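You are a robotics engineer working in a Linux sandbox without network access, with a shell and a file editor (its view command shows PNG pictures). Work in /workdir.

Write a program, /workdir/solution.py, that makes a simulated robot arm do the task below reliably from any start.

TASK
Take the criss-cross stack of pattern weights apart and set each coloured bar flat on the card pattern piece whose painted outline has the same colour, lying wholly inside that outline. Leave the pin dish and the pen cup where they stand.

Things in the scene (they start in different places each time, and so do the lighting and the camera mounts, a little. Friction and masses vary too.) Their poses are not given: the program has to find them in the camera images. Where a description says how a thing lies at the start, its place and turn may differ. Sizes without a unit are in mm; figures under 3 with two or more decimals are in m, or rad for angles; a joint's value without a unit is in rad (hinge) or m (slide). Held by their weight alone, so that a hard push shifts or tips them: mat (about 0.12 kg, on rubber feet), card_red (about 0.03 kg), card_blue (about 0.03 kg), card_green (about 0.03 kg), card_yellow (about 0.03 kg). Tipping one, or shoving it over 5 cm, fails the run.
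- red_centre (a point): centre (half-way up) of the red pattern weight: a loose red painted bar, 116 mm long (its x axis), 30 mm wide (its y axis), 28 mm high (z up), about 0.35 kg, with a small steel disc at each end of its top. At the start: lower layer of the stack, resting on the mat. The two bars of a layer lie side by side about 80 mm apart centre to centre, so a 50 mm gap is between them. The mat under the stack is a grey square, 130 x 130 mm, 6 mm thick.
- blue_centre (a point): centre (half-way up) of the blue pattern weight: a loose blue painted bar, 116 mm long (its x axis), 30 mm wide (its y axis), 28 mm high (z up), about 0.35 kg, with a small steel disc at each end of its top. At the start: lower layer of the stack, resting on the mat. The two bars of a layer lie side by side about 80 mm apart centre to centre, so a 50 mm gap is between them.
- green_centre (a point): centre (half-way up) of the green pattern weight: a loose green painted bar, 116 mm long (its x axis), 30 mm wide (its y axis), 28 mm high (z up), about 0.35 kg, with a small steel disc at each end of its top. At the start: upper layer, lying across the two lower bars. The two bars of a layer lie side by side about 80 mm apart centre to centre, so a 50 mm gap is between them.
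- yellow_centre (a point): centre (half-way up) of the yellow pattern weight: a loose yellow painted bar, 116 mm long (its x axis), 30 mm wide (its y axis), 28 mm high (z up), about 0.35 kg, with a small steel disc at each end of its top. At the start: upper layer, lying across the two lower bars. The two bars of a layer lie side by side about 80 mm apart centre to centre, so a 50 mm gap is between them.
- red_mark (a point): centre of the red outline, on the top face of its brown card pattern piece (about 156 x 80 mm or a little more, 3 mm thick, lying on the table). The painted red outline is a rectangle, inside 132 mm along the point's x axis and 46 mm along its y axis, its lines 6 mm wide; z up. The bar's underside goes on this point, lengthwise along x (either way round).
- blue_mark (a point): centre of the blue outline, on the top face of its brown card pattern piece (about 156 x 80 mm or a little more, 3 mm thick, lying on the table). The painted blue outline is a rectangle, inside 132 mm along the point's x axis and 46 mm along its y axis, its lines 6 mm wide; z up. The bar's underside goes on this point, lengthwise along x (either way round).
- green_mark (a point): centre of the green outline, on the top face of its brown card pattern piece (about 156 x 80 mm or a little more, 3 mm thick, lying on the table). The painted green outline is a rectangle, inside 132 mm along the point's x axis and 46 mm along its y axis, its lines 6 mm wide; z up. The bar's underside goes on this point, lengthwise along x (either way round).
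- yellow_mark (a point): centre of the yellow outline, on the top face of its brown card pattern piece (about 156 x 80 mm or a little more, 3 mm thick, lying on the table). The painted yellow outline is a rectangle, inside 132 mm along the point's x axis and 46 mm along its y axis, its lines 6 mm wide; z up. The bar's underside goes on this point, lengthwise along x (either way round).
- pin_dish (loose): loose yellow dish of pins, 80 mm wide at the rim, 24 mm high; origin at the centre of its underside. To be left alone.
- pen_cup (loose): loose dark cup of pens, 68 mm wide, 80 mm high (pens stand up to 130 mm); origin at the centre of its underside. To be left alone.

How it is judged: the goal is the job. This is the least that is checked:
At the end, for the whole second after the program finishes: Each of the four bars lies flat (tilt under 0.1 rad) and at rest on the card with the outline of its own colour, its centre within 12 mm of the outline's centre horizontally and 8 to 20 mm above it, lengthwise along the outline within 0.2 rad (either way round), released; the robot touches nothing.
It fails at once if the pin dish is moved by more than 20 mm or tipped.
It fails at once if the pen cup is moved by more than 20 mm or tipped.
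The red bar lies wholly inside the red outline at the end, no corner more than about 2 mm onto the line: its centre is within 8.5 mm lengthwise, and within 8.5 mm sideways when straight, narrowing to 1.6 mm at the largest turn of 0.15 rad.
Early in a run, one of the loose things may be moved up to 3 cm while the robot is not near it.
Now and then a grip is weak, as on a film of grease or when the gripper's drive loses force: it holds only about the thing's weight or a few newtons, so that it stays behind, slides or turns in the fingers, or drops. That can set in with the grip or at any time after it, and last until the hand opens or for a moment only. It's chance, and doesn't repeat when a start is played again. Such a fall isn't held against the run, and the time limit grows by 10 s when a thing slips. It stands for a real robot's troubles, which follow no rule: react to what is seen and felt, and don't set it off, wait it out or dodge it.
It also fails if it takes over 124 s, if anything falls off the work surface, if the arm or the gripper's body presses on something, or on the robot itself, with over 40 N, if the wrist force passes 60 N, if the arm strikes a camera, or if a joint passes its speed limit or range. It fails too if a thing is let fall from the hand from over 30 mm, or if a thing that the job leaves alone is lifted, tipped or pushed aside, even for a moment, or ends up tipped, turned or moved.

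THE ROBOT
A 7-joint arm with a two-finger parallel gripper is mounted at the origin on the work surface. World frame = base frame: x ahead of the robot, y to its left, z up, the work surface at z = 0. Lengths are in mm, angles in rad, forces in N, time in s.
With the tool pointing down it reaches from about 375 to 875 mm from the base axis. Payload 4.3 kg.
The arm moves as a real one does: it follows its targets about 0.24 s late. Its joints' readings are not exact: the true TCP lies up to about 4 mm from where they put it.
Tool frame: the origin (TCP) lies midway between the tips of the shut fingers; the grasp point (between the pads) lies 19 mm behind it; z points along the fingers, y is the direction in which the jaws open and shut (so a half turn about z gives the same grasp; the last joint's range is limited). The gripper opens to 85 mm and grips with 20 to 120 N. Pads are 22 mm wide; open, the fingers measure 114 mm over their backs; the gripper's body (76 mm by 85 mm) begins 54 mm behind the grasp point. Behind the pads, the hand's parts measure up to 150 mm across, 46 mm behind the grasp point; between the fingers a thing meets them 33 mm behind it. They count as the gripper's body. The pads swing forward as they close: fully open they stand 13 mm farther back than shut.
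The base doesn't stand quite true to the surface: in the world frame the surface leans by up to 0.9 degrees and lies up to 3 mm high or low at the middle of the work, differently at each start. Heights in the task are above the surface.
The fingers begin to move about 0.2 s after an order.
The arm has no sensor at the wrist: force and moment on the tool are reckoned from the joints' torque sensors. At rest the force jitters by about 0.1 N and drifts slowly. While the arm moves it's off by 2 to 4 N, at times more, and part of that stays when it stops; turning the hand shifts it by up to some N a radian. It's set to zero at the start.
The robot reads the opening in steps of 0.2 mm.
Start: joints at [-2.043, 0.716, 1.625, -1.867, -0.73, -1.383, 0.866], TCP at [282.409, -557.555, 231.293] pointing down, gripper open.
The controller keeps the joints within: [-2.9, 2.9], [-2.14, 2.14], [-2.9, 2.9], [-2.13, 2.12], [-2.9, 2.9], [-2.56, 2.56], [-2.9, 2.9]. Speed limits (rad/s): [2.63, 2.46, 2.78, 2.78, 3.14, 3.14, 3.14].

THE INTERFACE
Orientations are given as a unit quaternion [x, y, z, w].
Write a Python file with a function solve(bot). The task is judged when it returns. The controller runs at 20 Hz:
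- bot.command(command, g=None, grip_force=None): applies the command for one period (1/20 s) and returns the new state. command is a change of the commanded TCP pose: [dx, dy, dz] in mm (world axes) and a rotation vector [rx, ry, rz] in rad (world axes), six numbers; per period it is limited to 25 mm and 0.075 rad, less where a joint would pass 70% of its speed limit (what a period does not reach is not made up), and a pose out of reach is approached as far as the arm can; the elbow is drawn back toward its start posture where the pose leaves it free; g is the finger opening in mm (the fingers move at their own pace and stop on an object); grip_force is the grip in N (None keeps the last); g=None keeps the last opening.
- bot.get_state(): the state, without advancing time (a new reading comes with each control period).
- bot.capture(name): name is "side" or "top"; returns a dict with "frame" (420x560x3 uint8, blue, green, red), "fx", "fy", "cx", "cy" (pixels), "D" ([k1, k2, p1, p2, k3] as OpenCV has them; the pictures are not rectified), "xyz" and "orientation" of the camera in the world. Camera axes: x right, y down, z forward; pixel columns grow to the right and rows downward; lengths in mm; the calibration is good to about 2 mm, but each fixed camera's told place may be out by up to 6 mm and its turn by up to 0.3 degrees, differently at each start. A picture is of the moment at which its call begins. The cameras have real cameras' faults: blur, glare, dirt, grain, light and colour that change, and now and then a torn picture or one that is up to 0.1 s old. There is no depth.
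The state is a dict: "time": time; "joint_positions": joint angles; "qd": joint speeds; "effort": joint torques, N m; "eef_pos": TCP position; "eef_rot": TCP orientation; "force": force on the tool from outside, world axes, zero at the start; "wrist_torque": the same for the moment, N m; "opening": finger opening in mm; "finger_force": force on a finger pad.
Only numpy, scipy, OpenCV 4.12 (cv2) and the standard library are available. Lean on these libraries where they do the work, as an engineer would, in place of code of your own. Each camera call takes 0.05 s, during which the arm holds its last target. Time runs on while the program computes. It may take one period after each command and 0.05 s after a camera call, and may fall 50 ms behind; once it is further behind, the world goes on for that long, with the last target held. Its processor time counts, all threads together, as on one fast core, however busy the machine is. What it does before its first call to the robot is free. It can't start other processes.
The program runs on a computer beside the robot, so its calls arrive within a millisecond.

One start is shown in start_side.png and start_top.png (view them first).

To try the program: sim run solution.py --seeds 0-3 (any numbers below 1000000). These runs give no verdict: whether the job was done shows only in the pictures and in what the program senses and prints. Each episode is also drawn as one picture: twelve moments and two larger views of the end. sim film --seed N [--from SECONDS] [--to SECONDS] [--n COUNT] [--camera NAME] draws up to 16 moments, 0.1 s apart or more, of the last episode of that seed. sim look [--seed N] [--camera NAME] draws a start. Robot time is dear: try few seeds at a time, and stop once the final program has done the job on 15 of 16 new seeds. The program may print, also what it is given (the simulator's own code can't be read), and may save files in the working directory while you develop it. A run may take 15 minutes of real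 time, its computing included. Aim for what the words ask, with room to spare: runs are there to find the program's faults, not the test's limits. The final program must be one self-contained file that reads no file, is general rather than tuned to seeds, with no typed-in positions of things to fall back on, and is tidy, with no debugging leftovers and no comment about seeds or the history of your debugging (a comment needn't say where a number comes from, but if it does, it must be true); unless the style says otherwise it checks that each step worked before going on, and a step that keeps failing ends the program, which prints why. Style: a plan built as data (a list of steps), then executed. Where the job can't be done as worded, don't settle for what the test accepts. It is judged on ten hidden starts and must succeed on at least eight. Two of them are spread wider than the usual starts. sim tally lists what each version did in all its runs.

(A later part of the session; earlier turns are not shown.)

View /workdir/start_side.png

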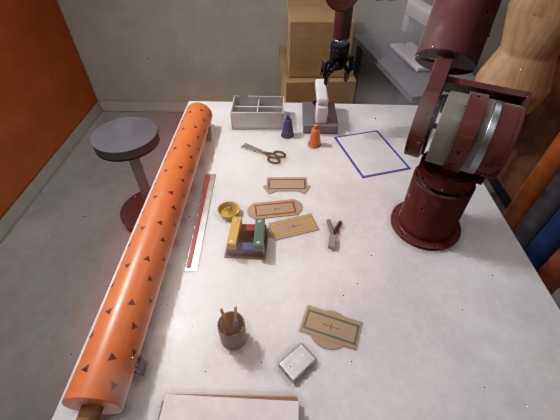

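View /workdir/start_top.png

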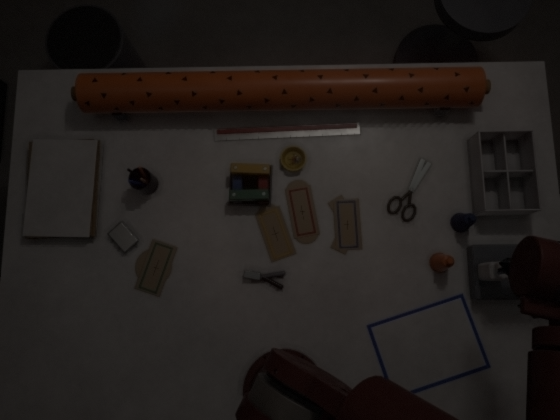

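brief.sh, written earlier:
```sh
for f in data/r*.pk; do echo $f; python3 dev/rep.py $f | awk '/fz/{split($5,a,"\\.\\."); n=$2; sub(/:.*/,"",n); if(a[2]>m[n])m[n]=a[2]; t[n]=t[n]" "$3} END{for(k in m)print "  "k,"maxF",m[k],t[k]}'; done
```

```bash
cd /workdir; cat -n solution.py | sed -n 1,480p
```

```bash
cd /workdir; cat -n solution.py | sed -n 481,1000p; cat dev/mk.py dev/brief.sh
```

```text
     1	"""Unstack four pattern weights and lay each inside the painted outline of its own colour.
     2	
     3	The top camera finds the bars and outlines while the arm is parked. The table's height is found by
     4	touch, and the offset between camera and arm is learnt from every bar that is set down. A bar lying
     5	on a card creeps slowly lengthwise, so the work ends with a quick round that centres the bars again.
     6	
     7	The job is a list of steps (make_plan). Each step checks its result; after a failed one, as after every
     8	look at the scene, the list is made anew. Lengths are in mm, angles in rad; a pose is (x, y, yaw).
     9	"""
    10	from collections import Counter, deque
    11	from dataclasses import dataclass
    12	from itertools import product
    13	
    14	import cv2
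    15	import numpy as np
    16	from scipy import fft
    17	from scipy.optimize import least_squares, linear_sum_assignment
    18	from scipy.spatial.transform import Rotation
    19	from scipy.special import ndtr
    20	
    21	cv2.setNumThreads(1)
    22	
    23	# The things.
    24	BAR_L, BAR_W, BAR_H = 116.0, 30.0, 28.0
    25	DISC_X, DISC_R = 44.0, 6.0                  # the steel discs on a bar's top
    26	LINE_L, LINE_W, LINE_T = 138.0, 52.0, 6.0   # an outline along the middle of its line, and the line's width
    27	CARD_H, MAT_H, MAT_W = 3.0, 6.0, 130.0
    28	LAYER_PITCH = 80.0
    29	DISH_R, CUP_R, PENS_H = 42.0, 55.0, 130.0   # the cup's radius allows for leaning pens
    30	LOW_CLUTTER_H = 25.0
    31	UPPER, LOWER = ("green", "yellow"), ("blue", "red")
    32	COLOURS = UPPER + LOWER
    33	
    34	# The pictures.
    35	HUE = {"green": (145, 60), "yellow": (50, 28), "blue": (225, 45), "red": (355, 28)}   # degrees: middle, reach
    36	LINE_TINT = {"green": (-0.52, -0.47, -0.72), "yellow": (-0.65, 0.4, 0.65),            # line minus card, BGR
    37	             "blue": (-0.13, -0.62, -0.77), "red": (-0.68, -0.7, -0.21)}
    38	GREY_BLUR, COLOUR_BLUR = 2.0, 4.2
    39	STEEL = 0.75                                # brightness of the discs; the table's is 1
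    40	CELL = 3.0
    41	GRID = np.stack(np.meshgrid(np.arange(240, 880, CELL), np.arange(-620, 620, CELL), indexing="ij"), -1)
    42	
    43	# The arm.
    44	PERIOD = 0.05
    45	TRAVEL_SPEED, CARRY_SPEED, LIFT_SPEED, TOUCH_SPEED = 400.0, 250.0, 110.0, 3.2
    46	TURN_SPEED = 1.2
    47	TRIM = 0.07
    48	TRAVEL_Z = PENS_H + 45
    49	REACH = (385.0, 745.0)
    50	WRIST_RANGE = (-1.6, 3.1)                   # hand's yaw less its bearing from the base, within joint 7's range
    51	TOUCH_FORCE, BUMP_FORCE = 4.0, 8.0
    52	GRIP, OFF_CENTRE_GRIP = 20.0, 30.0
    53	GRIP_DEPTH = 20.0                           # fingertips below the bar's top
    54	FINGER_W, FINGER_T = 22.0, 15.0
    55	RELEASE_OPENING = 46.0
    56	NUDGE_LIFT, NUDGE_GAP = 3.5, 1.5            # how high a bar is lifted for centring, and let go
    57	LIFT_OFF_TIME = 0.35                        # s from the order to lift until the bar hangs free
    58	
    59	# The job.
    60	GOOD_MARGIN = 2.0                           # between a bar's corners and the line; 8 when dead centre
    61	USUAL_CREEP = 0.2                           # mm/s, away from the card's centre
    62	TIME_LIMIT, SLIP_ALLOWANCE = 124.0, 10.0
    63	TIME_PER_NUDGE, TIME_PER_TRIP = 5.8, 3.5    # centring one bar; going to or from the parking place
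    64	MAX_FAILURES = 4
    65	
    66	
    67	class StepFailed(Exception):
    68	    """A step did not have its intended result."""
    69	
    70	
    71	class Slipped(StepFailed):
    72	    """The bar has left the fingers."""
    73	
    74	
    75	# ---------------------------------------------------------------- geometry
    76	
    77	def axes(yaw):
    78	    """Rows: the lengthwise and the sideways unit vector of a thing turned by yaw."""
    79	    c, s = np.cos(yaw), np.sin(yaw)
    80	    return np.array([[c, s], [-s, c]])
    81	
    82	
    83	def half_turn(angle):
    84	    """The angle brought within a quarter turn of zero by half turns."""
    85	    return (angle + np.pi / 2) % np.pi - np.pi / 2
    86	
    87	
    88	def bearing(point):
    89	    return np.arctan2(point[1], point[0])
    90	
    91	
    92	def local(points, pose):
    93	    """Table points in the frame of a pose."""
    94	    return (points - pose[:2]) @ axes(pose[2]).T
    95	
    96	
    97	def spread(pose, length, width, rows=2, columns=2):
    98	    """A lattice of points over a rectangle; by default its corners."""
    99	    lattice = product(np.linspace(-length / 2, length / 2, rows), np.linspace(-width / 2, width / 2, columns))
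   100	    return np.array(list(lattice)) @ axes(pose[2]) + pose[:2]
   101	
   102	
   103	def distance_to_box(points, pose, length, width):
   104	    return np.linalg.norm(np.maximum(abs(local(points, pose)) - [length / 2, width / 2], 0), axis=-1)
   105	
   106	
   107	def apart(a, b):
   108	    """How far the ends of a bar move between two poses."""
   109	    return np.linalg.norm(a[:2] - b[:2]) + abs(half_turn(a[2] - b[2])) * BAR_L / 2
   110	
   111	
   112	def box(p, length, width, blur):
   113	    """A blurred rectangle's coverage of the points p, given in its own frame."""
   114	    return ndtr((length / 2 - abs(p[..., 0])) / blur) * ndtr((width / 2 - abs(p[..., 1])) / blur)
   115	
   116	
   117	def ring(p, blur):
   118	    return box(p, LINE_L + LINE_T, LINE_W + LINE_T, blur) - box(p, LINE_L - LINE_T, LINE_W - LINE_T, blur)
   119	
   120	
   121	def disc(p, radius, blur):
   122	    return ndtr((radius - np.linalg.norm(p, axis=-1)) / blur)
   123	
   124	
   125	def sample(grid_map, points):
   126	    """A bird's-eye map's values at table points."""
   127	    cells = np.clip(np.rint((points - GRID[0, 0]) / CELL).astype(int), 0, np.array(GRID.shape[:2]) - 1)
   128	    return grid_map[cells[..., 0], cells[..., 1]]
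   129	
   130	
   131	# ---------------------------------------------------------------- vision
   132	
   133	@dataclass
   134	class Bar:
   135	    pose: np.ndarray
   136	    top: float              # height of its top face above the table
   137	    level: bool = True      # known to lie flat at that height; if not, top is an upper bound
   138	    upright: bool = True    # its discs face up
   139	    seen: float = None      # when the pose was measured
   140	    creep: float = 0.0      # its speed along its length
   141	
   142	    def pose_at(self, time):
   143	        """Where it will have crept to."""
   144	        travelled = 0.0 if self.seen is None else self.creep * (time - self.seen)
   145	        return self.pose + [*(travelled * axes(self.pose[2])[0]), 0]
   146	
   147	
   148	@dataclass
   149	class Pot:
   150	    """A round thing to keep away from."""
   151	    centre: np.ndarray
   152	    radius: float
   153	    height: float
   154	    distinct: bool          # if not, it may be only a shadow
   155	
   156	
   157	class View:
   158	    """A camera's picture, scaled so that the bare table is white, with its geometry."""
   159	
   160	    def __init__(self, shots):
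   161	        shot = shots[0]
   162	        self.origin = np.array(shot["xyz"], float)
   163	        self.rot = Rotation.from_quat(shot["orientation"]).as_matrix()
   164	        self.K = np.array([[shot["fx"], 0, shot["cx"]], [0, shot["fy"], shot["cy"]], [0, 0, 1]])
   165	        self.D = np.array(shot["D"], float)
   166	        self.image = np.median([s["frame"] / s["frame"].mean() for s in shots], 0).astype(np.float32)
   167	        self.image /= np.median(self.plan(0.0)[::3, ::3], (0, 1))
   168	        self.image /= self.lighting()
   169	
   170	    def lighting(self):
   171	        """The bare table's colour at each pixel, smoothed across the things that lie on it."""
   172	        small = cv2.resize(self.image, None, fx=0.25, fy=0.25, interpolation=cv2.INTER_AREA) + 1e-3
   173	        light = np.ones_like(small)
   174	        for reach, tint, dim in ((10, 0.18, 0.5), (7, 0.1, 0.7), (5, 0.07, 0.8)):
   175	            ratio = np.log(small / light)
   176	            bare = ((np.ptp(ratio, axis=-1) < tint) & (ratio[..., 1] > np.log(dim))).astype(np.float32)
   177	            weight = cv2.GaussianBlur(bare, (0, 0), reach)[..., None]
   178	            light = (cv2.GaussianBlur(small * bare[..., None], (0, 0), reach) + 0.01 * light) / (weight + 0.01)
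   179	        return cv2.resize(light, self.image.shape[1::-1])
   180	
   181	    def pixels(self, xy, z):
   182	        p = (np.concatenate([xy, np.full(xy.shape[:-1] + (1,), z)], -1) - self.origin) @ self.rot
   183	        x, y = p[..., 0] / p[..., 2], p[..., 1] / p[..., 2]
   184	        k1, k2, p1, p2, k3 = self.D
   185	        r = x * x + y * y
   186	        f = 1 + r * (k1 + r * (k2 + r * k3))
   187	        u = x * f + 2 * p1 * x * y + p2 * (r + 2 * x * x)
   188	        v = y * f + 2 * p2 * x * y + p1 * (r + 2 * y * y)
   189	        return np.stack([u, v], -1) * np.diag(self.K)[:2] + self.K[:2, 2]
   190	
   191	    def plan(self, z):
   192	        """The picture resampled on GRID, true for things at height z."""
   193	        uv = self.pixels(GRID, z).astype(np.float32)
   194	        return cv2.remap(self.image, uv, None, cv2.INTER_LINEAR, borderMode=cv2.BORDER_REPLICATE)
   195	
   196	    def patch(self, pose, z, length, width):
   197	        """The colours of the pixels that show a rectangle at height z, and the slopes of their rays."""
   198	        mask = np.zeros(self.image.shape[:2], np.uint8)
   199	        corners = self.pixels(spread(pose, length, width)[[0, 1, 3, 2]], z)
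   200	        cv2.fillConvexPoly(mask, corners.round().astype(np.int32), 1)
   201	        v, u = np.nonzero(mask)
   202	        flat = cv2.undistortPoints(np.stack([u, v], -1)[:, None].astype(float), self.K, self.D)[:, 0]
   203	        rays = np.column_stack([flat, np.ones(len(flat))]) @ self.rot.T
   204	        return self.image[v, u].astype(float), rays[:, :2] / rays[:, 2:]
   205	
   206	    def hits(self, slopes, z):
   207	        """Where rays meet the height z."""
   208	        return self.origin[:2] + slopes * (z - self.origin[2])
   209	
   210	    def cover(self, slopes, pose, top, blur):
   211	        """How far each ray meets any face of a bar."""
   212	        return np.max([box(local(self.hits(slopes, top - drop), pose), BAR_L, BAR_W, blur)
   213	                       for drop in np.linspace(0, BAR_H, 3)], 0)
   214	
   215	
   216	class Matcher:
   217	    """Normalised correlation of a shape, at every place and turn, with bird's-eye maps."""
   218	
   219	    HALF_KERNEL = 30
   220	
   221	    def __init__(self, shape, support, turns, extent):
   222	        self.extent = extent
   223	        self.size = [fft.next_fast_len(n + self.HALF_KERNEL, real=True) for n in GRID.shape[:2]]
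   224	        self.yaws = half_turn(np.arange(turns) * np.pi / turns)
   225	        points = np.stack(np.meshgrid(*[fft.fftfreq(n) * n * CELL for n in self.size], indexing="ij"), -1)
   226	        near = (abs(points) <= self.HALF_KERNEL * CELL).all(-1)
   227	        self.spectra = []
   228	        for yaw in self.yaws:
   229	            p = points[near] @ axes(yaw).T
   230	            weight = support(p) / support(p).sum()
   231	            pattern = shape(p) - weight @ shape(p)
   232	            kernels = np.zeros((2, *self.size), np.float32)
   233	            kernels[:, near] = weight, weight * pattern / np.sqrt(weight @ pattern ** 2)
   234	            self.spectra.append(fft.rfft2(kernels))
   235	
   236	    def correlate(self, maps, noise):
   237	        """For each turn: each map's correlation with the shape over their joint spread, and their means."""
   238	        maps = np.asarray(maps, np.float32)
   239	        spectra = fft.rfft2(np.concatenate([maps, (maps ** 2).sum(0)[None]]), self.size)
   240	        crop = np.s_[:, :GRID.shape[0], :GRID.shape[1]]
   241	        for weight, pattern in self.spectra:
   242	            means = fft.irfft2(spectra * weight, self.size)[crop]
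   243	            deviation = np.sqrt(abs(means[-1] - (means[:-1] ** 2).sum(0)) + noise ** 2)
   244	            yield fft.irfft2(spectra[:-1] * pattern, self.size)[crop] / deviation, means[:-1]
   245	
   246	    def peaks(self, scores, count):
   247	        """The (pose, score) of the best matches that do not overlap."""
   248	        scores = np.asarray(scores)
   249	        best, found = scores.max(0), []
   250	        for _ in range(count):
   251	            i, j = np.unravel_index(best.argmax(), best.shape)
   252	            pose = np.array([*GRID[i, j], self.yaws[scores[:, i, j].argmax()]])
   253	            found.append((pose, best[i, j]))
   254	            best[(abs(local(GRID, pose)) < self.extent).all(-1)] = -1
   255	        return found
   256	
   257	
   258	OUTLINE_MATCHER = Matcher(lambda p: ring(p, 2.5), lambda p: box(p, LINE_L + 12, LINE_W + 18, 1.0), 45, (130, 68))
   259	BAR_MATCHER = Matcher(lambda p: box(p, BAR_L, BAR_W + 2, 4.0), lambda p: box(p, BAR_L + 50, BAR_W + 36, 1.0),
   260	                      24, (110, 30))
   261	POT_MATCHER = Matcher(lambda p: disc(p, 36, 6.0), lambda p: disc(p, 58, 1.0), 1, (60, 60))
   262	
   263	
   264	def paint_strength(image, colour):
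   265	    """The chroma of the pixels whose hue is that of the paint."""
   266	    hsv = cv2.cvtColor(image.astype(np.float32).reshape(1, -1, 3), cv2.COLOR_BGR2HSV)
   267	    hue, saturation, value = np.moveaxis(hsv.reshape(image.shape), -1, 0)
   268	    middle, reach = HUE[colour]
   269	    off = ((hue - middle + 180) % 360 - 180) / reach
   270	    return saturation * value * np.maximum(0, 1 - off ** 2)
   271	
   272	
   273	def sectors(p, length, width, count):
   274	    """Smooth weights that split a rectangle's surroundings, so that each part can have its own colour."""
   275	    angle = np.arctan2(p[:, 1] / width, p[:, 0] / length)[:, None] / (2 * np.pi) * count
   276	    return np.maximum(0, 1 - abs((angle - np.arange(count) + count / 2) % count - count / 2))
   277	
   278	
   279	def fit_layers(layers, colours, guess):
   280	    """The pose at which the layers, each in its best colour, explain the pixels best, and those colours.
   281	
   282	    The camera blurs colour more than brightness, so each of the two is fitted with its own blur.
   283	    """
   284	    grey = colours @ [[0.114], [0.587], [0.299]]
   285	    scale = np.array([1, 1, 2 / BAR_L])
   286	
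   287	    def explain(step):
   288	        for values, blur, weight in ((grey, GREY_BLUR, 1.0), (colours - grey, COLOUR_BLUR, 0.6)):
   289	            basis = layers(guess + step * scale, blur)
   290	            fitted = np.linalg.solve(basis.T @ basis + 1e-2 * np.eye(basis.shape[1]), basis.T @ values)
   291	            yield fitted, weight * (basis @ fitted - values).ravel()
   292	
   293	    step = least_squares(lambda s: np.concatenate([rest for _, rest in explain(s)]), np.zeros(3),
   294	                         loss="soft_l1", f_scale=0.08, ftol=1e-3, max_nfev=12).x
   295	    return guess + step * scale, sum(fitted for fitted, _ in explain(step))
   296	
   297	
   298	def search_outlines(view, bars, count):
   299	    """The best (pose, score) candidates for outlines of any colour, with the bars painted out."""
   300	    plan = view.plan(CARD_H)
   301	    slopes = (GRID - view.origin[:2]) / (CARD_H - view.origin[2])
   302	    for bar in bars:
   303	        near = np.linalg.norm(GRID - bar.pose[:2], axis=-1) < 90
   304	        cover, pixels = view.cover(slopes[near], bar.pose, bar.top, 4.0), plan[near]
   305	        pixels[cover > 0.15] = np.median(pixels[(cover < 0.15) & (cover > 1e-5)], 0)
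   306	        plan[near] = pixels
   307	    blue, green, red = np.log(plan + 0.06).transpose(2, 0, 1)
   308	    scores = [np.linalg.norm(match, axis=0) * np.clip(0.5 + means[1] / 0.08, 0, 1)   # cards are brownish
   309	              for match, means in OUTLINE_MATCHER.correlate([green, red - blue], 0.015)]
   310	    return OUTLINE_MATCHER.peaks(scores, count)
   311	
   312	
   313	def fit_outline(view, guess, bars):
   314	    """An outline's exact pose, and its line's colour less the card's as a unit vector."""
   315	    colours, slopes = view.patch(guess, CARD_H, LINE_L + 16, LINE_W + 20)
   316	    free = np.ones(len(slopes), bool)
   317	    for bar in bars:
   318	        free &= view.cover(slopes, bar.pose, bar.top, 2.5) < 0.1
   319	    points = view.hits(slopes[free], CARD_H)
   320	    ground = sectors(local(points, guess), LINE_L, LINE_W, 6)
   321	    pose, fitted = fit_layers(lambda q, blur: np.column_stack([ring(local(points, q), blur), ground]),
   322	                              colours[free], guess)
   323	    tint = fitted[0] / (np.median(colours[free], 0) + 0.02)
   324	    return pose, tint / np.linalg.norm(tint)
   325	
   326	
   327	def search_bar(view, colour, top, expected):
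   328	    """The rough pose of the patch of paint that is most like the bar, or None; expected may be None."""
   329	    strength = paint_strength(view.plan(top), colour)
   330	    strength /= np.percentile(strength, 99.7) + 0.01       # a bar covers a little more than 0.3 % of GRID
   331	    candidates = BAR_MATCHER.peaks([match[0] for match, _ in BAR_MATCHER.correlate([strength], 0.13)], 4)
   332	
   333	    def likeness(pose, score):
   334	        """Favours paint that fills the bar's whole length, stops at both ends and lies where expected."""
   335	        along = sample(strength, spread(pose, BAR_L + 44, 14, 17, 3)).reshape(17, 3).mean(1)
   336	        inside = [along[3:7].mean(), along[7:10].mean(), along[10:14].mean()]
   337	        familiar = expected is not None and apart(pose, expected) < 30
   338	        return score + 0.5 * (min(inside) - max(along[0], along[-1])) / max(*inside, 0.7) + 0.1 * familiar
   339	
   340	    pose, score = max(candidates, key=lambda candidate: likeness(*candidate))
   341	    return pose if likeness(pose, score) > 0.7 else None
   342	
   343	
   344	def pose_from_discs(view, pose, top):
   345	    """A bar's pose from the two steel discs near where this pose puts them, or None if they don't show."""
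   346	    lattice = np.stack(np.meshgrid(np.arange(-70.0, 71), np.arange(-26.0, 27), indexing="ij"), -1)
   347	    uv = view.pixels(lattice @ axes(pose[2]) + pose[:2], top).astype(np.float32)
   348	    image = cv2.remap(view.image, uv, None, cv2.INTER_CUBIC)
   349	    to_steel = STEEL - np.median(image[(abs(lattice) < [25, 8]).all(-1)], 0)
   350	    offsets = np.stack(np.meshgrid(*[np.arange(-13.0, 14)] * 2), -1)
   351	    core, rim = disc(offsets, 5, 2.0), disc(offsets, 12, 0.7) - disc(offsets, 8.5, 0.7)
   352	    spots = cv2.filter2D(image @ to_steel / (to_steel @ to_steel), -1, core / core.sum() - rim / rim.sum())
   353	    centres = []
   354	    for x in (-DISC_X, DISC_X):
   355	        near = np.linalg.norm(lattice - [x, 0], axis=-1) < 10
   356	        points, values = lattice[near], spots[near]
   357	        if values.max() < 0.08:
   358	            return None
   359	        peak = np.linalg.norm(points - points[values.argmax()], axis=1) < 5
   360	        centres.append(np.average(points, 0, np.maximum(values - 0.75 * values.max(), 0) * peak))
   361	    span = centres[1] - centres[0]
   362	    if abs(span[0] - 2 * DISC_X) > 5 or abs(span[1]) > 8:
   363	        return None
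   364	    return pose + [*(np.mean(centres, 0) @ axes(pose[2])), bearing(span)]
   365	
   366	
   367	def fit_bar(view, colour, guess, top):
   368	    """A bar's exact pose, from its discs or else from its edges, and whether its top face is up."""
   369	    colours, slopes = view.patch(guess, top - 6, BAR_L + 26, BAR_W + 24)
   370	    points = view.hits(slopes, top)
   371	    ground = sectors(local(points, guess), BAR_L, BAR_W, 12)
   372	
   373	    def layers(pose, blur):
   374	        p = local(points, pose)
   375	        face, whole = box(p, BAR_L, BAR_W, blur), view.cover(slopes, pose, top, blur)
   376	        end = ndtr((abs(p[:, 0]) - BAR_L / 2 - np.maximum(abs(p[:, 1]) - BAR_W / 2, 0) + 2) / 2)
   377	        discs = [disc(p - [x, 0], DISC_R, blur) for x in (-DISC_X, DISC_X)]
   378	        return np.column_stack([face - sum(discs), *discs, (whole - face) * end, (whole - face) * (1 - end),
   379	                                ground * (1 - whole)[:, None]])
   380	
   381	    pose, fitted = fit_layers(layers, colours, guess)
   382	    exact = pose_from_discs(view, pose, top)
   383	    if exact is not None:
   384	        return exact, True
   385	    shades = np.maximum(fitted[:3], 0.01)
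   386	    face, *discs = paint_strength(shades / shades.max(1, keepdims=True), colour)
   387	    return pose, np.mean(discs) < 0.8 * face
   388	
   389	
   390	class Scene:
   391	    """Where the things are, as the top camera sees them."""
   392	
   393	    def __init__(self):
   394	        self.view = self.time = self.mat = self.clutter = None
   395	        self.bars, self.outlines = {}, {}
   396	        self.pots = []
   397	
   398	    def update(self, view, time):
   399	        self.view, self.time = view, time
   400	        if self.mat is None:
   401	            self.find_outlines()
   402	            self.find_stack()
   403	        else:
   404	            for colour in COLOURS:
   405	                if not self.buried(colour):
   406	                    self.track_bar(colour)
   407	            self.track_outlines(view)
   408	        self.find_pots()
   409	
   410	    def find_outlines(self):
   411	        candidates = search_outlines(self.view, [], 7)
   412	        fits = [fit_outline(self.view, pose, []) for pose, _ in candidates]
   413	        merit = np.array([[score * max(tint @ LINE_TINT[colour], 0) ** 4
   414	                           for (_, score), (_, tint) in zip(candidates, fits)] for colour in COLOURS])
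   415	        for row, column in zip(*linear_sum_assignment(merit, maximize=True)):
   416	            if merit[row, column] < 0.3:
   417	                raise StepFailed(f"the {COLOURS[row]} outline is not to be seen")
   418	            self.outlines[COLOURS[row]] = fits[column][0]
   419	
   420	    def track_outlines(self, view):
   421	        """Follows a card that has been shifted; otherwise its first, unhidden measurement stands."""
   422	        bars = list(self.bars.values())
   423	        for guess, score in search_outlines(view, bars, 5):
   424	            colour = min(COLOURS, key=lambda c: apart(guess, self.outlines[c]))
   425	            if score > 0.55 and apart(guess, self.outlines[colour]) < 65:
   426	                pose, tint = fit_outline(view, guess, bars)
   427	                # The yellow line is so faint that a bar's shadow on the card misleads the fit.
   428	                faint = colour == "yellow" and any(np.linalg.norm((bar.pose - pose)[:2]) < 70 for bar in bars)
   429	                if apart(pose, self.outlines[colour]) > (13 if faint else 2) and tint @ LINE_TINT[colour] > 0.85:
   430	                    self.outlines[colour] = pose
   431	
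   432	    def find_stack(self):
   433	        for colour in UPPER:
   434	            self.bars[colour] = self.measure_bar(colour, MAT_H + 2 * BAR_H)
   435	        a, b = (self.bars[colour].pose for colour in UPPER)
   436	        mat = np.array([*(a[:2] + b[:2]) / 2, a[2] + half_turn(b[2] - a[2]) / 2])
   437	        if np.linalg.norm(a[:2] - b[:2]) > 1.6 * LAYER_PITCH:
   438	            raise StepFailed("the upper bars are not seen side by side")
   439	        places = [mat[:2] + side * LAYER_PITCH / 2 * axes(mat[2])[0] for side in (-1, 1)]
   440	        plan = self.view.plan(MAT_H + BAR_H)
   441	        places.sort(key=lambda p: sample(plan[..., 2] - plan[..., 0], spread([*p, 0], 12, 12, 3, 3)).mean())
   442	        for colour, place in zip(("blue", "red"), places):
   443	            self.bars[colour] = Bar(np.array([*place, half_turn(mat[2] + np.pi / 2)]), MAT_H + BAR_H)
   444	        self.mat = mat
   445	        dark = self.view.plan(LOW_CLUTTER_H / 2).max(-1) < 0.55
   446	        dark &= distance_to_box(GRID, mat, MAT_W, MAT_W) > 25
   447	        dark = cv2.morphologyEx(dark.astype(np.uint8), cv2.MORPH_OPEN, np.ones((2, 2), np.uint8))
   448	        self.clutter = cv2.distanceTransform(1 - dark, cv2.DIST_L2, 3) * CELL       # distance to small things
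   449	
   450	    def measure_bar(self, colour, top, expected=None):
   451	        guess = search_bar(self.view, colour, top, expected)
   452	        if guess is None:
   453	            raise StepFailed(f"the {colour} bar is not to be seen")
   454	        pose, upright = fit_bar(self.view, colour, guess, top)
   455	        if apart(pose, guess) > 6:
   456	            pose, upright = fit_bar(self.view, colour, pose, top)
   457	        return Bar(pose, top, upright=upright, seen=self.time)
   458	
   459	    def track_bar(self, colour):
   460	        """Measures a bar anew. If it is not where it was left, its height is bounded from what lies there."""
   461	        old = self.bars[colour]
   462	        bar = self.bars[colour] = self.measure_bar(colour, old.top, old.pose)
   463	        along = axes(bar.pose[2])[0]
   464	        if not old.level or apart(bar.pose, old.pose_at(self.time)) > 24:
   465	            bar.top, bar.level = self.ground_under(colour, bar.pose) + BAR_H, False
   466	            bar.pose, bar.upright = fit_bar(self.view, colour, bar.pose, bar.top)
   467	        elif self.on_card(colour):
   468	            if old.seen is not None and self.time - old.seen > 8:
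   469	                bar.creep = np.clip(along @ (bar.pose - old.pose)[:2] / (self.time - old.seen), -0.5, 0.5)
   470	            else:
   471	                bar.creep = USUAL_CREEP * np.clip(along @ (bar.pose - self.outlines[colour])[:2] / 2, -1, 1)
   472	
   473	    def ground_under(self, colour, pose):
   474	        """The height of the highest thing that a bar at this pose could be resting on."""
   475	        points = spread(pose, BAR_L, BAR_W - 8, 13, 2)
   476	        heights = [MAT_H if distance_to_box(points, self.mat, MAT_W, MAT_W).min() < 5 else CARD_H]
   477	        heights += [bar.top for bar in self.others(colour)
   478	                    if distance_to_box(points, bar.pose, BAR_L, BAR_W).min() == 0]
   479	        if sample(self.clutter, points).min() < 8 or any(
   480	                np.linalg.norm(points - pot.centre, axis=1).min() < DISH_R for pot in self.pots):
```

```text
   481	            heights.append(LOW_CLUTTER_H)
   482	        return max(heights)
   483	
   484	    def others(self, colour):
   485	        return [bar for other, bar in self.bars.items() if other != colour]
   486	
   487	    def buried(self, colour):
   488	        """Whether a higher bar lies across this one."""
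   489	        bar = self.bars[colour]
   490	        points = spread(bar.pose, BAR_L, BAR_W - 8, 13, 2)
   491	        return any(other.top > bar.top + 10 and distance_to_box(points, other.pose, BAR_L, BAR_W).min() == 0
   492	                   for other in self.others(colour))
   493	
   494	    def find_pots(self):
   495	        """Finds the dish and the cup; any other round thing is taken to be as tall as the cup."""
   496	        plan = self.view.plan(35.0)
   497	        shade = 1 - np.minimum(plan.min(-1), 1)
   498	        for pose, length, width in [(self.mat, MAT_W + 10, MAT_W + 10),
   499	                                    *[(bar.pose, BAR_L + 10, BAR_W + 14) for bar in self.bars.values()],
   500	                                    *[(pose, LINE_L + 24, LINE_W + 30) for pose in self.outlines.values()]]:
   501	            shade[(abs(local(GRID, pose)) < [length / 2, width / 2]).all(-1)] = 0
   502	        yellow = paint_strength(plan, "yellow")
   503	        self.pots = []
   504	        for pose, score in POT_MATCHER.peaks([m[0] for m, _ in POT_MATCHER.correlate([shade], 0.08)], 8):
   505	            points = spread(pose, 44, 44, 7, 7)
   506	            faint, strong = np.percentile(sample(shade, points), [20, 80])
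   507	            if score > 0.6 and faint > 0.55 * strong:       # round, and solid all over
   508	                is_dish = np.median(sample(yellow, points)) > 0.12 and np.median(sample(plan[..., 2], points)) > 0.6
   509	                radius, height = (DISH_R, LOW_CLUTTER_H) if is_dish else (CUP_R, PENS_H)
   510	                self.pots.append(Pot(pose[:2], radius, height, distinct=is_dish or score > 0.7))
   511	
   512	    def on_card(self, colour):
   513	        """Whether the bar lies wholly on its own card."""
   514	        bar = self.bars[colour]
   515	        return bar.level and bar.top == CARD_H + BAR_H and self.margin(colour, self.time) > -13
   516	
   517	    def margin(self, colour, time):
   518	        """The least room between a bar's corners and the inside of its line; negative when over it."""
   519	        corners = local(spread(self.bars[colour].pose_at(time), BAR_L, BAR_W), self.outlines[colour])
   520	        return (np.array([LINE_L - LINE_T, LINE_W - LINE_T]) / 2 - abs(corners)).min()
   521	
   522	
   523	# ---------------------------------------------------------------- calibration
   524	
   525	class LinearModel:
   526	    """Coefficients with a Gaussian prior about zero, learnt from linear measurements."""
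   527	
   528	    def __init__(self, prior, noise):
   529	        self.mean, self.cov, self.noise = np.zeros(len(prior)), np.diag(np.square(prior)), noise
   530	
   531	    def predict(self, row):
   532	        """The expected measurement and its standard deviation."""
   533	        return row @ self.mean, np.sqrt(row @ self.cov @ row + self.noise ** 2)
   534	
   535	    def learn(self, row, value, certain=False):
   536	        """Takes in a measurement; one that is not certain is dropped if it is too unlikely."""
   537	        expected, deviation = self.predict(row)
   538	        if certain or abs(value - expected) < 3.5 * deviation:
   539	            gain = self.cov @ row / deviation ** 2
   540	            self.mean = self.mean + gain * (value - expected)
   541	            self.cov = self.cov - np.outer(gain, row @ self.cov)
   542	
   543	
   544	def plane_terms(point):
   545	    return np.array([1.0, *(point[:2] - GRID[GRID.shape[0] // 2, GRID.shape[1] // 2])])
   546	
   547	
   548	def offset_terms(point, direction):
   549	    """The terms of the camera-to-arm offset at a point, along a direction."""
   550	    return np.kron(direction, plane_terms(point))
   551	
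   552	
   553	# ---------------------------------------------------------------- motion
   554	
   555	class Arm:
   556	    """Moves the hand, pointing down, through (x, y, z, yaw) targets."""
   557	
   558	    def __init__(self, bot):
   559	        self.bot, self.state = bot, bot.get_state()
   560	        self.target = self.home = self.measured()
   561	        self.forces = deque([self.state["force"][2]], maxlen=12)
   562	        self.holding = False
   563	        self.pad_forces = []    # felt since the last lift began
   564	
   565	    def measured(self):
   566	        position = np.asarray(self.state["eef_pos"], float)
   567	        pointer = Rotation.from_quat(self.state["eef_rot"]).apply([1, 0, 0])
   568	        middle = bearing(position) + np.mean(WRIST_RANGE)
   569	        return np.array([*position, middle + (bearing(pointer) - middle + np.pi) % (2 * np.pi) - np.pi])
   570	
   571	    def error(self):
   572	        """The move and the rotation vector from where the hand is to its target."""
   573	        turn = Rotation.from_euler("xyz", [np.pi, 0, self.target[3]]) * Rotation.from_quat(self.state["eef_rot"]).inv()
   574	        return np.array([*(self.target[:3] - self.state["eef_pos"]), *turn.as_rotvec()])
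   575	
   576	    def push(self):
   577	        """The rise of the upward force on the hand over its recent level."""
   578	        return self.forces[-1] - np.median(self.forces)
   579	
   580	    def step(self, target, trim=0.0, **fingers):
   581	        """One period. The controller drops parts of fast moves; trim is the share of the error to make up."""
   582	        change = target - self.target
   583	        command = np.array([*change[:3], 0.0, 0.0, change[3]]) + trim * self.error()
   584	        self.target = np.array(target, float)
   585	        self.state = self.bot.command(command, **fingers)
   586	        self.forces.append(self.state["force"][2])
   587	        self.pad_forces.append(self.state["finger_force"])
   588	        if self.holding and self.state["opening"] < BAR_H - 6:
   589	            self.holding = False
   590	            raise Slipped("the bar has slipped out of the fingers")
   591	
   592	    def fingers(self, opening, force=None):
   593	        self.step(self.target, g=opening, grip_force=force)
   594	
   595	    def wait(self, done, timeout):
   596	        for _ in range(round(timeout / PERIOD)):
   597	            if done():
   598	                return True
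   599	            self.step(self.target)
   600	        return done()
   601	
   602	    def open_to(self, opening):
   603	        self.holding = False
   604	        self.fingers(opening)
   605	        if not self.wait(lambda: self.state["opening"] > opening - 9, 1.5):
   606	            raise StepFailed("the fingers do not open")
   607	
   608	    def follow(self, waypoints, speed, ease=0.4, guarded=False):
   609	        """Streams a smoothed path, at one speed or one per leg. Returns False if it was stopped by a bump."""
   610	        points = np.vstack([self.target, *waypoints])
   611	        legs = np.diff(points, axis=0)
   612	        durations = np.maximum(np.linalg.norm(legs[:, :3], axis=1) / speed, abs(legs[:, 3]) / TURN_SPEED)
   613	        times = np.concatenate([[0], np.cumsum(durations + 1e-6)])
   614	        window = np.hanning(round(ease / PERIOD) + 2)[1:-1]
   615	        ticks = np.arange(2 - len(window), np.ceil(times[-1] / PERIOD) + len(window)) * PERIOD
   616	        path = [np.convolve(np.interp(ticks, times, column), window / window.sum(), "valid") for column in points.T]
   617	        for target in np.transpose(path):
   618	            self.step(target)
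   619	            if guarded and self.bumped():
   620	                return False
   621	        return True
   622	
   623	    def at_height(self, z):
   624	        return np.array([*self.target[:2], z, self.target[3]])
   625	
   626	    def back_off(self, gap):
   627	        self.step(self.at_height(self.state["eef_pos"][2] + gap))
   628	
   629	    def bumped(self):
   630	        """Backs off if the hand has run into something below it."""
   631	        bump = self.push() > BUMP_FORCE
   632	        if bump:
   633	            self.back_off(4.0)
   634	        return bump
   635	
   636	    def settle(self, tolerance=2.5, guarded=False):
   637	        """Waits for the arm to reach its target. Returns False if it was stopped by a bump."""
   638	        for tick in range(round(4.0 / PERIOD)):
   639	            error = self.error()
   640	            if np.linalg.norm(error[:3]) < tolerance and np.linalg.norm(error[3:]) < 0.006 * tolerance:
   641	                return True
   642	            self.step(self.target, trim=TRIM if tick * PERIOD > 0.5 else 0.0)
   643	            if guarded and self.bumped():
   644	                return False
   645	        raise StepFailed("the arm does not reach its target")
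   646	
   647	    def lower(self, z, speed):
   648	        """Goes straight down to z. Returns False if it was stopped by a bump."""
   649	        return self.follow([self.at_height(z)], speed, ease=0.2, guarded=True) and self.settle(guarded=True)
   650	
   651	    def touch(self, floor):
   652	        """Creeps down; returns the height at which something resists, or None if nothing does above floor."""
   653	        first = np.median(self.forces)
   654	        while self.state["eef_pos"][2] > floor and self.target[2] > floor - 5:
   655	            self.step(self.target - [0, 0, TOUCH_SPEED * PERIOD, 0], trim=TRIM * np.array([1, 1, 0, 1, 1, 1]))
   656	            if self.push() > TOUCH_FORCE or self.forces[-1] - first > 1.5 * BUMP_FORCE:
   657	                height = self.state["eef_pos"][2]
   658	                self.back_off(2.5)
   659	                return height
   660	        return None
   661	
   662	    def arc(self, goal):
   663	        """Points (x, y, yaw) of a swing about the base from the present target to the goal."""
   664	        ends = [np.array([bearing(p), np.hypot(*p[:2]), p[3]]) for p in (self.target, goal)]
   665	        return np.array([[*(radius * axes(angle)[0]), yaw] for angle, radius, yaw in np.linspace(*ends, 12)])
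   666	
   667	    def travel(self, goal, height=TRAVEL_Z):
   668	        """Rises to the height, swings about the base, and comes down on the goal."""
   669	        path = [[x, y, np.interp(np.linalg.norm([x, y] - self.home[:2]), [150, 300], [self.home[2], height]), yaw]
   670	                for x, y, yaw in self.arc(goal)]
   671	        vertical = TRAVEL_SPEED if height == TRAVEL_Z else LIFT_SPEED * 1.5
   672	        self.follow([*path, goal], np.array([vertical, *[TRAVEL_SPEED] * (len(path) - 1), vertical]), ease=0.5)
   673	
   674	
   675	def hand_yaws(pose):
   676	    """The yaws within the wrist's range at which the hand lines up with a pose."""
   677	    yaws = pose[2] + np.pi * np.arange(-2, 3)
   678	    return [yaw for yaw in yaws if WRIST_RANGE[0] < yaw - bearing(pose) < WRIST_RANGE[1]]
   679	
   680	
   681	def tip_setback(opening):
   682	    """How far the fingertips stand back from the TCP; the pads swing on links about 57 mm long."""
   683	    return 57 - np.sqrt(57 ** 2 - (opening / 2 - 6) ** 2)
   684	
   685	
   686	def choose_grip(scene, colour, opening):
   687	    """The shift along the bar and the opening at which the fingers have room on both sides of it."""
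   688	    bar = scene.bars[colour]
   689	    neighbours = [other for other in scene.others(colour) if other.top > bar.top - GRIP_DEPTH - 4 or not bar.level]
   690	    pots = [pot for pot in scene.pots if pot.distinct and (pot.height > bar.top - GRIP_DEPTH - 4 or not bar.level)]
   691	
   692	    def room(shift, width):
   693	        centre = bar.pose + [*(shift * axes(bar.pose[2])[0]), 0]
   694	        points = spread(centre, FINGER_W, width + 2 * FINGER_T, 3, 9)
   695	        return min([np.inf, *[distance_to_box(points, other.pose, BAR_L, BAR_W).min() for other in neighbours],
   696	                    *[np.linalg.norm(points - pot.centre, axis=1).min() - DISH_R for pot in pots]])
   697	
   698	    options = list(product((0, 12, -12, 24, -24, 36, -36), (opening, min(opening, 48), 41)))
   699	    best = max(options, key=lambda option: min(room(*option), 5))
   700	    if room(*best) <= 0:
   701	        raise StepFailed("there is no room for the fingers beside the bar")
   702	    return best
   703	
   704	
   705	def choose_route(scene, colour, start, goal):
   706	    """Poses from start to goal that keep the bar off what it could strike or fall on, and a safe underside height."""
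   707	    across = axes(bearing(goal[:2] - start[:2]))[1]
   708	    share = np.linspace(0, 1, 25)
   709	    swerves = np.array([np.interp(share, [0, 0.25, 0.75, 1], [0, a, b, 0])
   710	                        for a, b in product(np.arange(-200, 201, 25), repeat=2)])
   711	    straight = start + share[:, None] * (goal - start)
   712	    centres = straight[:, :2] + swerves[..., None] * across
   713	    along = np.column_stack([np.cos(straight[:, 2]), np.sin(straight[:, 2])])
   714	    spine = centres[:, :, None] + along[:, None] * np.linspace(-BAR_L / 2, BAR_L / 2, 5)[:, None]
   715	
   716	    def nearness(distance, within):
   717	        return np.clip(1 - (distance.min(-1) - BAR_W / 2) / within, 0, 2) ** 2
   718	
   719	    radius = np.linalg.norm(centres, axis=-1)
   720	    risk = np.maximum(REACH[0] - radius, 0) + np.maximum(radius - REACH[1], 0)
   721	    risk += 3 * nearness(sample(scene.clutter, spine), 30)
   722	    risk += 2 * nearness(distance_to_box(spine, scene.mat, MAT_W, MAT_W), 20)
   723	    for other in scene.others(colour):
   724	        risk += 5 * nearness(distance_to_box(spine, other.pose, BAR_L, BAR_W), 35)
   725	    for pot in scene.pots:
   726	        risk += 25 * nearness(np.linalg.norm(spine - pot.centre, axis=-1) - pot.radius, 50)
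   727	    lengths = np.linalg.norm(np.diff(centres, axis=1), axis=-1)
   728	    best = (lengths * (1 + (risk[:, 1:] + risk[:, :-1]) / 2)).sum(1).argmin()
   729	
   730	    heights = [LOW_CLUTTER_H]
   731	    heights += [other.top for other in scene.others(colour)
   732	                if distance_to_box(spine[best], other.pose, BAR_L, BAR_W).min() < 70]
   733	    for pot in scene.pots:
   734	        distance = np.linalg.norm(centres[best] - pot.centre, axis=-1)
   735	        if distance.min() < min(pot.radius + BAR_L / 2 + 10, distance[0] - 5, distance[-1] - 5):
   736	            heights.append(pot.height)
   737	    return np.column_stack([centres[best], straight[:, 2]]), max(heights) + 24
   738	
   739	
   740	# ---------------------------------------------------------------- the steps
   741	
   742	@dataclass
   743	class Move:
   744	    """One bar's way from where it lies to its outline."""
   745	    colour: str
   746	    source: np.ndarray      # the bar's pose as the camera has it
   747	    pick: np.ndarray        # the hand's pose at either end
< truncated lines 268-297 >
...sideways_doubt(self, pose):
   778	        """How far off the arm may be from the centre line of a bar that the camera sees at this pose."""
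   779	        return 3 * self.offset.predict(offset_terms(pose, axes(pose[2])[1]))[1]
   780	
   781	    def table_at(self, point):
   782	        """The table's expected height, and how far off that may be."""
   783	        height, deviation = self.table.predict(plane_terms(point))
   784	        return height, 3 * deviation
   785	
   786	    def view(self):
   787	        return View([self.bot.capture("top") for _ in range(3)])
   788	
   789	    def look(self, _=None):
   790	        """Parks the arm, measures the scene, and learns from the bars laid since the last look."""
   791	        if np.linalg.norm(self.arm.target[:3] - self.arm.home[:3]) > 1:
   792	            self.arm.travel(self.arm.home)
   793	            self.arm.settle(10.0)
   794	        self.scene.update(self.view(), self.time)
   795	        self.arm.step(self.arm.target)
   796	        for move in self.unseen:
   797	            self.learn_offset(move)
   798	            print(f"{self.time:5.1f} s  {move.colour} bar laid, "
   799	                  f"margin to its line {self.scene.margin(move.colour, self.time):.1f} mm")
   800	        self.unseen = []
   801	
   802	    def learn_offset(self, move):
   803	        """The jaws centre a bar sideways, and lengthwise it keeps its place in them."""
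   804	        seen = self.scene.bars[move.colour].pose
   805	        if self.scene.on_card(move.colour) and abs(half_turn(seen[2] - move.place[2])) < 0.06:
   806	            along, across = axes(move.place[2])
   807	            self.offset.learn(offset_terms(seen, across), across @ (move.place - seen)[:2], certain=not move.nudge)
   808	            if not move.nudge and self.scene.time - move.released < 7:      # later it will have crept too far
   809	                before = axes(move.pick[2])[0]
   810	                self.offset.learn(offset_terms(seen, along) - offset_terms(move.source, before),
   811	                                  along @ (move.place - seen)[:2] - before @ (move.pick - move.source)[:2])
   812	
   813	    def glance(self, colour):
   814	        """Checks, as far as the arm lets the camera see, that the cards still lie where they did."""
   815	        self.scene.track_outlines(self.view())
   816	        self.aim(colour, self.move.top)
   817	
   818	    def aim(self, colour, top=None):
   819	        """Works out where the hand grips the bar and where it sets it down."""
   820	        bar = self.scene.bars[colour]
   821	        seen = bar.pose_at(self.time + TIME_PER_TRIP)
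   822	        shift, opening = choose_grip(self.scene, colour, BAR_W + 2 * np.clip(self.sideways_doubt(seen) + 5, 11, 17))
   823	        source, goal = self.to_arm(seen), self.to_arm(self.scene.outlines[colour])
   824	        first, second = min(product(hand_yaws(source), hand_yaws(goal)),
   825	                            key=lambda yaws: 2 * abs(yaws[1] - yaws[0]) + abs(yaws[0] - self.arm.target[3]))
   826	        shift *= np.sign(np.cos(first - seen[2]))
   827	        pick = np.array([*(source[:2] + shift * axes(first)[0]), first])
   828	        place = np.array([*(goal[:2] + shift * axes(second)[0]), second])
   829	        self.move = Move(colour, seen, pick, place, opening, GRIP if abs(shift) < 20 else OFF_CENTRE_GRIP,
   830	                         nudge=self.scene.on_card(colour),
   831	                         top=self.table_at(pick)[0] + bar.top if top is None else top)
   832	
   833	    def approach(self, colour):
   834	        """Brings the hand just above the bar: shut if its height is to be felt, else open."""
   835	        self.aim(colour)
   836	        arm, move, scene = self.arm, self.move, self.scene
   837	        arm.fingers(move.opening if self.felt and scene.bars[colour].level else 0.0, move.grip)
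   838	        goal = np.array([*move.pick[:2], move.top + self.table_at(move.pick)[1] + 12, move.pick[2]])
   839	        path = arm.arc(goal)[:, :2]
   840	        open_ground = arm.target[2] < TRAVEL_Z - 20 and all(
   841	            np.linalg.norm(path - pot.centre, axis=1).min() > pot.radius + 100
   842	            for pot in scene.pots if pot.height > LOW_CLUTTER_H)
   843	        arm.travel(goal, max(bar.top for bar in scene.bars.values()) + 45 if open_ground else TRAVEL_Z)
   844	        arm.settle(8.0)
   845	
   846	    def feel_top(self, colour):
   847	        """Finds the height of the bar's top with the shut fingertips."""
   848	        bar, arm = self.scene.bars[colour], self.arm
   849	        table, doubt = self.table_at(self.move.pick)
   850	        arm.settle()
   851	        arm.lower(self.move.top + doubt + (1 if bar.level else 3), 40.0)
   852	        top = arm.touch(table + (bar.top if bar.level else BAR_H) - doubt - 4)
   853	        if top is None:
   854	            bar.level = False
   855	            raise StepFailed("no bar is felt where one was seen")
   856	        if bar.level:
   857	            self.table.learn(plane_terms(self.move.pick), top - bar.top)
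   858	            self.felt = True
   859	        else:
   860	            bar.top = top - table
   861	            bar.pose, _ = fit_bar(self.scene.view, colour, bar.pose, bar.top)
   862	        self.aim(colour, top)
   863	        arm.follow([arm.at_height(top + 5), [*self.move.pick[:2], top + 5, arm.target[3]]], 50.0, ease=0.15)
   864	        arm.open_to(self.move.opening)
   865	
   866	    def grasp(self, colour):
   867	        """Lowers the open fingers past the bar's top, creeping if they could land on it, and shuts them."""
   868	        arm, move, bar = self.arm, self.move, self.scene.bars[colour]
   869	        clear = True
   870	        if not bar.level or self.sideways_doubt(move.source) > (move.opening - BAR_W) / 2 - 3:
   871	            edge = move.top - tip_setback(move.opening)
   872	            clear = arm.lower(edge + 2.5, 60.0) and arm.touch(edge - 2.5) is None
   873	        if not (clear and arm.lower(move.top - GRIP_DEPTH - 1.5, 60.0)):
   874	            bar.level = False
   875	            raise StepFailed("a finger has landed on something")
   876	        arm.step(arm.target + [0, 0, 2.0, 0], g=0.0)      # rising a little, as the pads press the bar down
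   877	        arm.wait(lambda: arm.state["finger_force"] > GRIP / 3 and arm.state["opening"] < BAR_W + 2, 1.2)
   878	        if not BAR_H - 3 < arm.state["opening"] < BAR_W + 4:
   879	            bar.level = False
   880	            raise StepFailed(f"the fingers have stopped at {arm.state['opening']:.0f} mm, not at the bar's width")
   881	        arm.holding = True
   882	        bar.seen = None
   883	        reached = arm.measured()[[0, 1, 3]]
   884	        move.place[:2] += local(reached[:2], move.pick)[0] * axes(move.place[2])[0]
   885	        move.pick = reached
   886	        move.hang = arm.state["eef_pos"][2] - (move.top - BAR_H)
   887	
   888	    def lift(self, colour):
   889	        arm, move, bar = self.arm, self.move, self.scene.bars[colour]
   890	        start = arm.state["eef_pos"][2]
   891	        if move.nudge:
   892	            height = max(start, arm.target[2]) + NUDGE_LIFT
   893	            move.route = [[*move.place[:2], height, move.place[2]]]
   894	        else:
   895	            poses, underside = choose_route(self.scene, colour, move.pick, move.place)
   896	            above = max(underside, bar.top - BAR_H + GRIP_DEPTH + 4) + move.hang
   897	            move.route = [[*p[:2], self.table_at(p)[0] + above, p[2]] for p in poses]
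   898	            height = move.route[0][2]
   899	        arm.pad_forces.clear()
   900	        arm.follow([arm.at_height(height)], LIFT_SPEED, ease=0.25)
   901	        if not arm.wait(lambda: arm.error()[2] < 6 and arm.state["eef_pos"][2] > start + 1, 1.5):
   902	            raise StepFailed("the hand does not rise")
   903	
   904	    def carry(self, colour):
   905	        move = self.move
   906	        self.scene.bars[colour].level = move.nudge      # if it falls now, it may lie anyhow
   907	        self.arm.follow(move.route, *((LIFT_SPEED, 0.2) if move.nudge else (CARRY_SPEED, 0.5)))
   908	        self.arm.settle(4.0)
   909	
   910	    def set_down(self, colour):
   911	        """Lowers the bar until the card carries it, creeping for longer if it may have slid in the fingers."""
   912	        arm, move = self.arm, self.move
   913	        table, doubt = self.table_at(move.place)
   914	        expected = table + CARD_H + move.hang
   915	        steady = np.ptp(arm.pad_forces[round(LIFT_OFF_TIME / PERIOD):]) < 0.4
   916	        if not arm.lower(expected + doubt + (0.5 if steady else GRIP_DEPTH - 4), 55.0):
   917	            arm.settle()
   918	        height = arm.touch(expected - doubt - 2)
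   919	        self.scene.bars[colour] = Bar(self.scene.outlines[colour], CARD_H + BAR_H)
   920	        if height is None:
   921	            arm.holding = False
   922	            raise StepFailed("the card is not felt under the bar")
   923	        if steady and height < expected + doubt:
   924	            self.table.learn(plane_terms(move.place), height - CARD_H - move.hang)
   925	
   926	    def ease_down(self, colour):
   927	        """After a nudge: lowers the bar to just above where it was gripped, and lets the hand come to rest."""
   928	        arm = self.arm
   929	        arm.follow([arm.at_height(arm.target[2] - NUDGE_LIFT + NUDGE_GAP)], 2 * TOUCH_SPEED, ease=0.1, guarded=True)
   930	        arm.wait(lambda: np.linalg.norm(arm.error()[:2]) < 1.0 or arm.bumped(), 0.7)
   931	        self.scene.bars[colour] = Bar(self.scene.outlines[colour], CARD_H + BAR_H)
   932	
   933	    def release(self, _):
   934	        self.arm.open_to(RELEASE_OPENING)
   935	        self.move.place, self.move.released = self.arm.measured()[[0, 1, 3]], self.time
   936	        self.unseen.append(self.move)
   937	        self.arm.follow([self.arm.at_height(self.arm.target[2] + GRIP_DEPTH)], LIFT_SPEED, ease=0.1)
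   938	
   939	    def withdraw(self, _=None):
   940	        self.arm.follow([self.arm.at_height(TRAVEL_Z)], TRAVEL_SPEED)
   941	        self.arm.settle(10.0)
   942	
   943	    def let_go(self):
   944	        """After a failed step: frees the hand, first lowering any bar in it until that is carried."""
   945	        arm = self.arm
   946	        if arm.holding:
   947	            arm.holding = False
   948	            arm.touch(self.table_at(arm.target)[0] - 10)
   949	        if arm.state["opening"] > BAR_H - 6:
   950	            arm.open_to(max(RELEASE_OPENING, arm.state["opening"]))
   951	
   952	
   953	# ---------------------------------------------------------------- the plan
   954	
   955	TRANSFER = [Job.grasp, Job.lift, Job.carry, Job.set_down, Job.release]
   956	NUDGE = [Job.grasp, Job.lift, Job.carry, Job.ease_down, Job.release]
   957	LOOK = (Job.look, None)
   958	
   959	
   960	def plan_transfers(job, colours):
   961	    """Steps that bring the bars to their cards, topmost first, with a look before each one not yet measured."""
   962	    bars, plan = job.scene.bars, []
   963	    for colour in sorted(colours, key=lambda c: (job.scene.buried(c), bars[c].level, -round(bars[c].top / BAR_H))):
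   964	        if plan and (colour in UPPER or job.scene.buried(colour)):
   965	            plan.append(LOOK)
   966	        first = not job.felt and not plan
   967	        steps = [Job.approach, *[Job.feel_top] * (first or not bars[colour].level), *[Job.glance] * first, *TRANSFER]
   968	        plan += [(step, colour) for step in steps]
   969	    return plan + [LOOK]
   970	
   971	
   972	def plan_nudges(job):
   973	    """Steps that centre every bar that would be too near its line when they end, as far as time allows."""
   974	    def margin(colour, delay):
   975	        return job.scene.margin(colour, job.time + delay)
   976	
   977	    if min(margin(colour, 2.0) for colour in COLOURS) > GOOD_MARGIN:
   978	        return []
   979	    colours = []
   980	    for _ in COLOURS:
   981	        duration = 2 * TIME_PER_TRIP + max(len(colours), 1) * TIME_PER_NUDGE
   982	        colours = [colour for colour in COLOURS if colour in colours or margin(colour, duration) < GOOD_MARGIN + 0.5]
   983	    left = job.deadline - job.time - TIME_PER_TRIP - 2.0
   984	    colours = sorted(colours, key=lambda colour: margin(colour, duration))[:max(int(left / TIME_PER_NUDGE), 0)]
   985	    if not colours:
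   986	        return []
   987	    colours.sort(key=lambda colour: -bearing(job.scene.outlines[colour]))       # towards the parking place
   988	    plan = [(step, colour) for colour in colours for step in [Job.approach, *NUDGE]]
   989	    return plan + [LOOK if left - len(colours) * TIME_PER_NUDGE > TIME_PER_TRIP + 1 else (Job.withdraw, None)]
   990	
   991	
   992	def make_plan(job):
   993	    """The steps that remain, as (step, colour), from what is known of the scene."""
   994	    astray = [colour for colour in COLOURS if not job.scene.on_card(colour)]
   995	    return plan_transfers(job, astray) if astray else plan_nudges(job)
   996	
   997	
   998	def report(job):
   999	    for colour in COLOURS:
  1000	        if any(move.colour == colour for move in job.unseen):
# builds a logging copy of the solution
s=open('/workdir/solution.py').read()
s+='''

import pickle,os,time as _t
_solve=solve
def solve(bot):
    name=f'data/r{int(_t.time()*10)%10**7}_{os.getpid()}.pk';F=open(name,'wb');tag=['']
    print(name)
    class B:
        def get_state(s): return bot.get_state()
        def command(s,c,**k):
            r=bot.command(c,**k);pickle.dump(('s',tag[0],J[0].arm.target.copy(),r),F);F.flush();return r
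        def capture(s,n):
            r=bot.capture(n);pickle.dump(('c',tag[0],n,r),F);F.flush();return r
    J=[None]
    def wrap(n):
        f=getattr(Job,n)
        def g(self,c=None):
            J[0]=self;tag[0]=f'{n}:{c}'
            try: f(self,c)
            finally:
                if n in('look','inspect'): pickle.dump(('j',tag[0],self.arm.state['time'],dict(bars={k:(b.pose.copy(),b.top,b.level,b.upright,b.creep) for k,b in self.scene.bars.items()},out=dict(self.scene.outlines),pots=[(p.centre,p.radius,p.height) for p in self.scene.pots],off=self.offset.mean.copy(),tab=self.table.mean.copy())),F);F.flush()
        g.__name__=n;setattr(Job,n,g)
    for n in 'look approach glance feel_top grasp lift carry set_down ease_down release withdraw'.split(): wrap(n)
    global TRANSFER,NUDGE,LOOK
    TRANSFER,NUDGE=[[getattr(Job,f.__name__) for f in l] for l in (TRANSFER,NUDGE)];LOOK=(Job.look,None)
    _solve(B())
'''
open('/workdir/dev/logged.py','w').write(s)
for f in data/r*.pk; do echo $f; python3 dev/rep.py $f | awk '/fz/{split($5,a,"\\.\\."); n=$2; sub(/:.*/,"",n); if(a[2]>m[n])m[n]=a[2]; t[n]=t[n]" "$3} END{for(k in m)print "  "k,"maxF",m[k],t[k]}'; done
```

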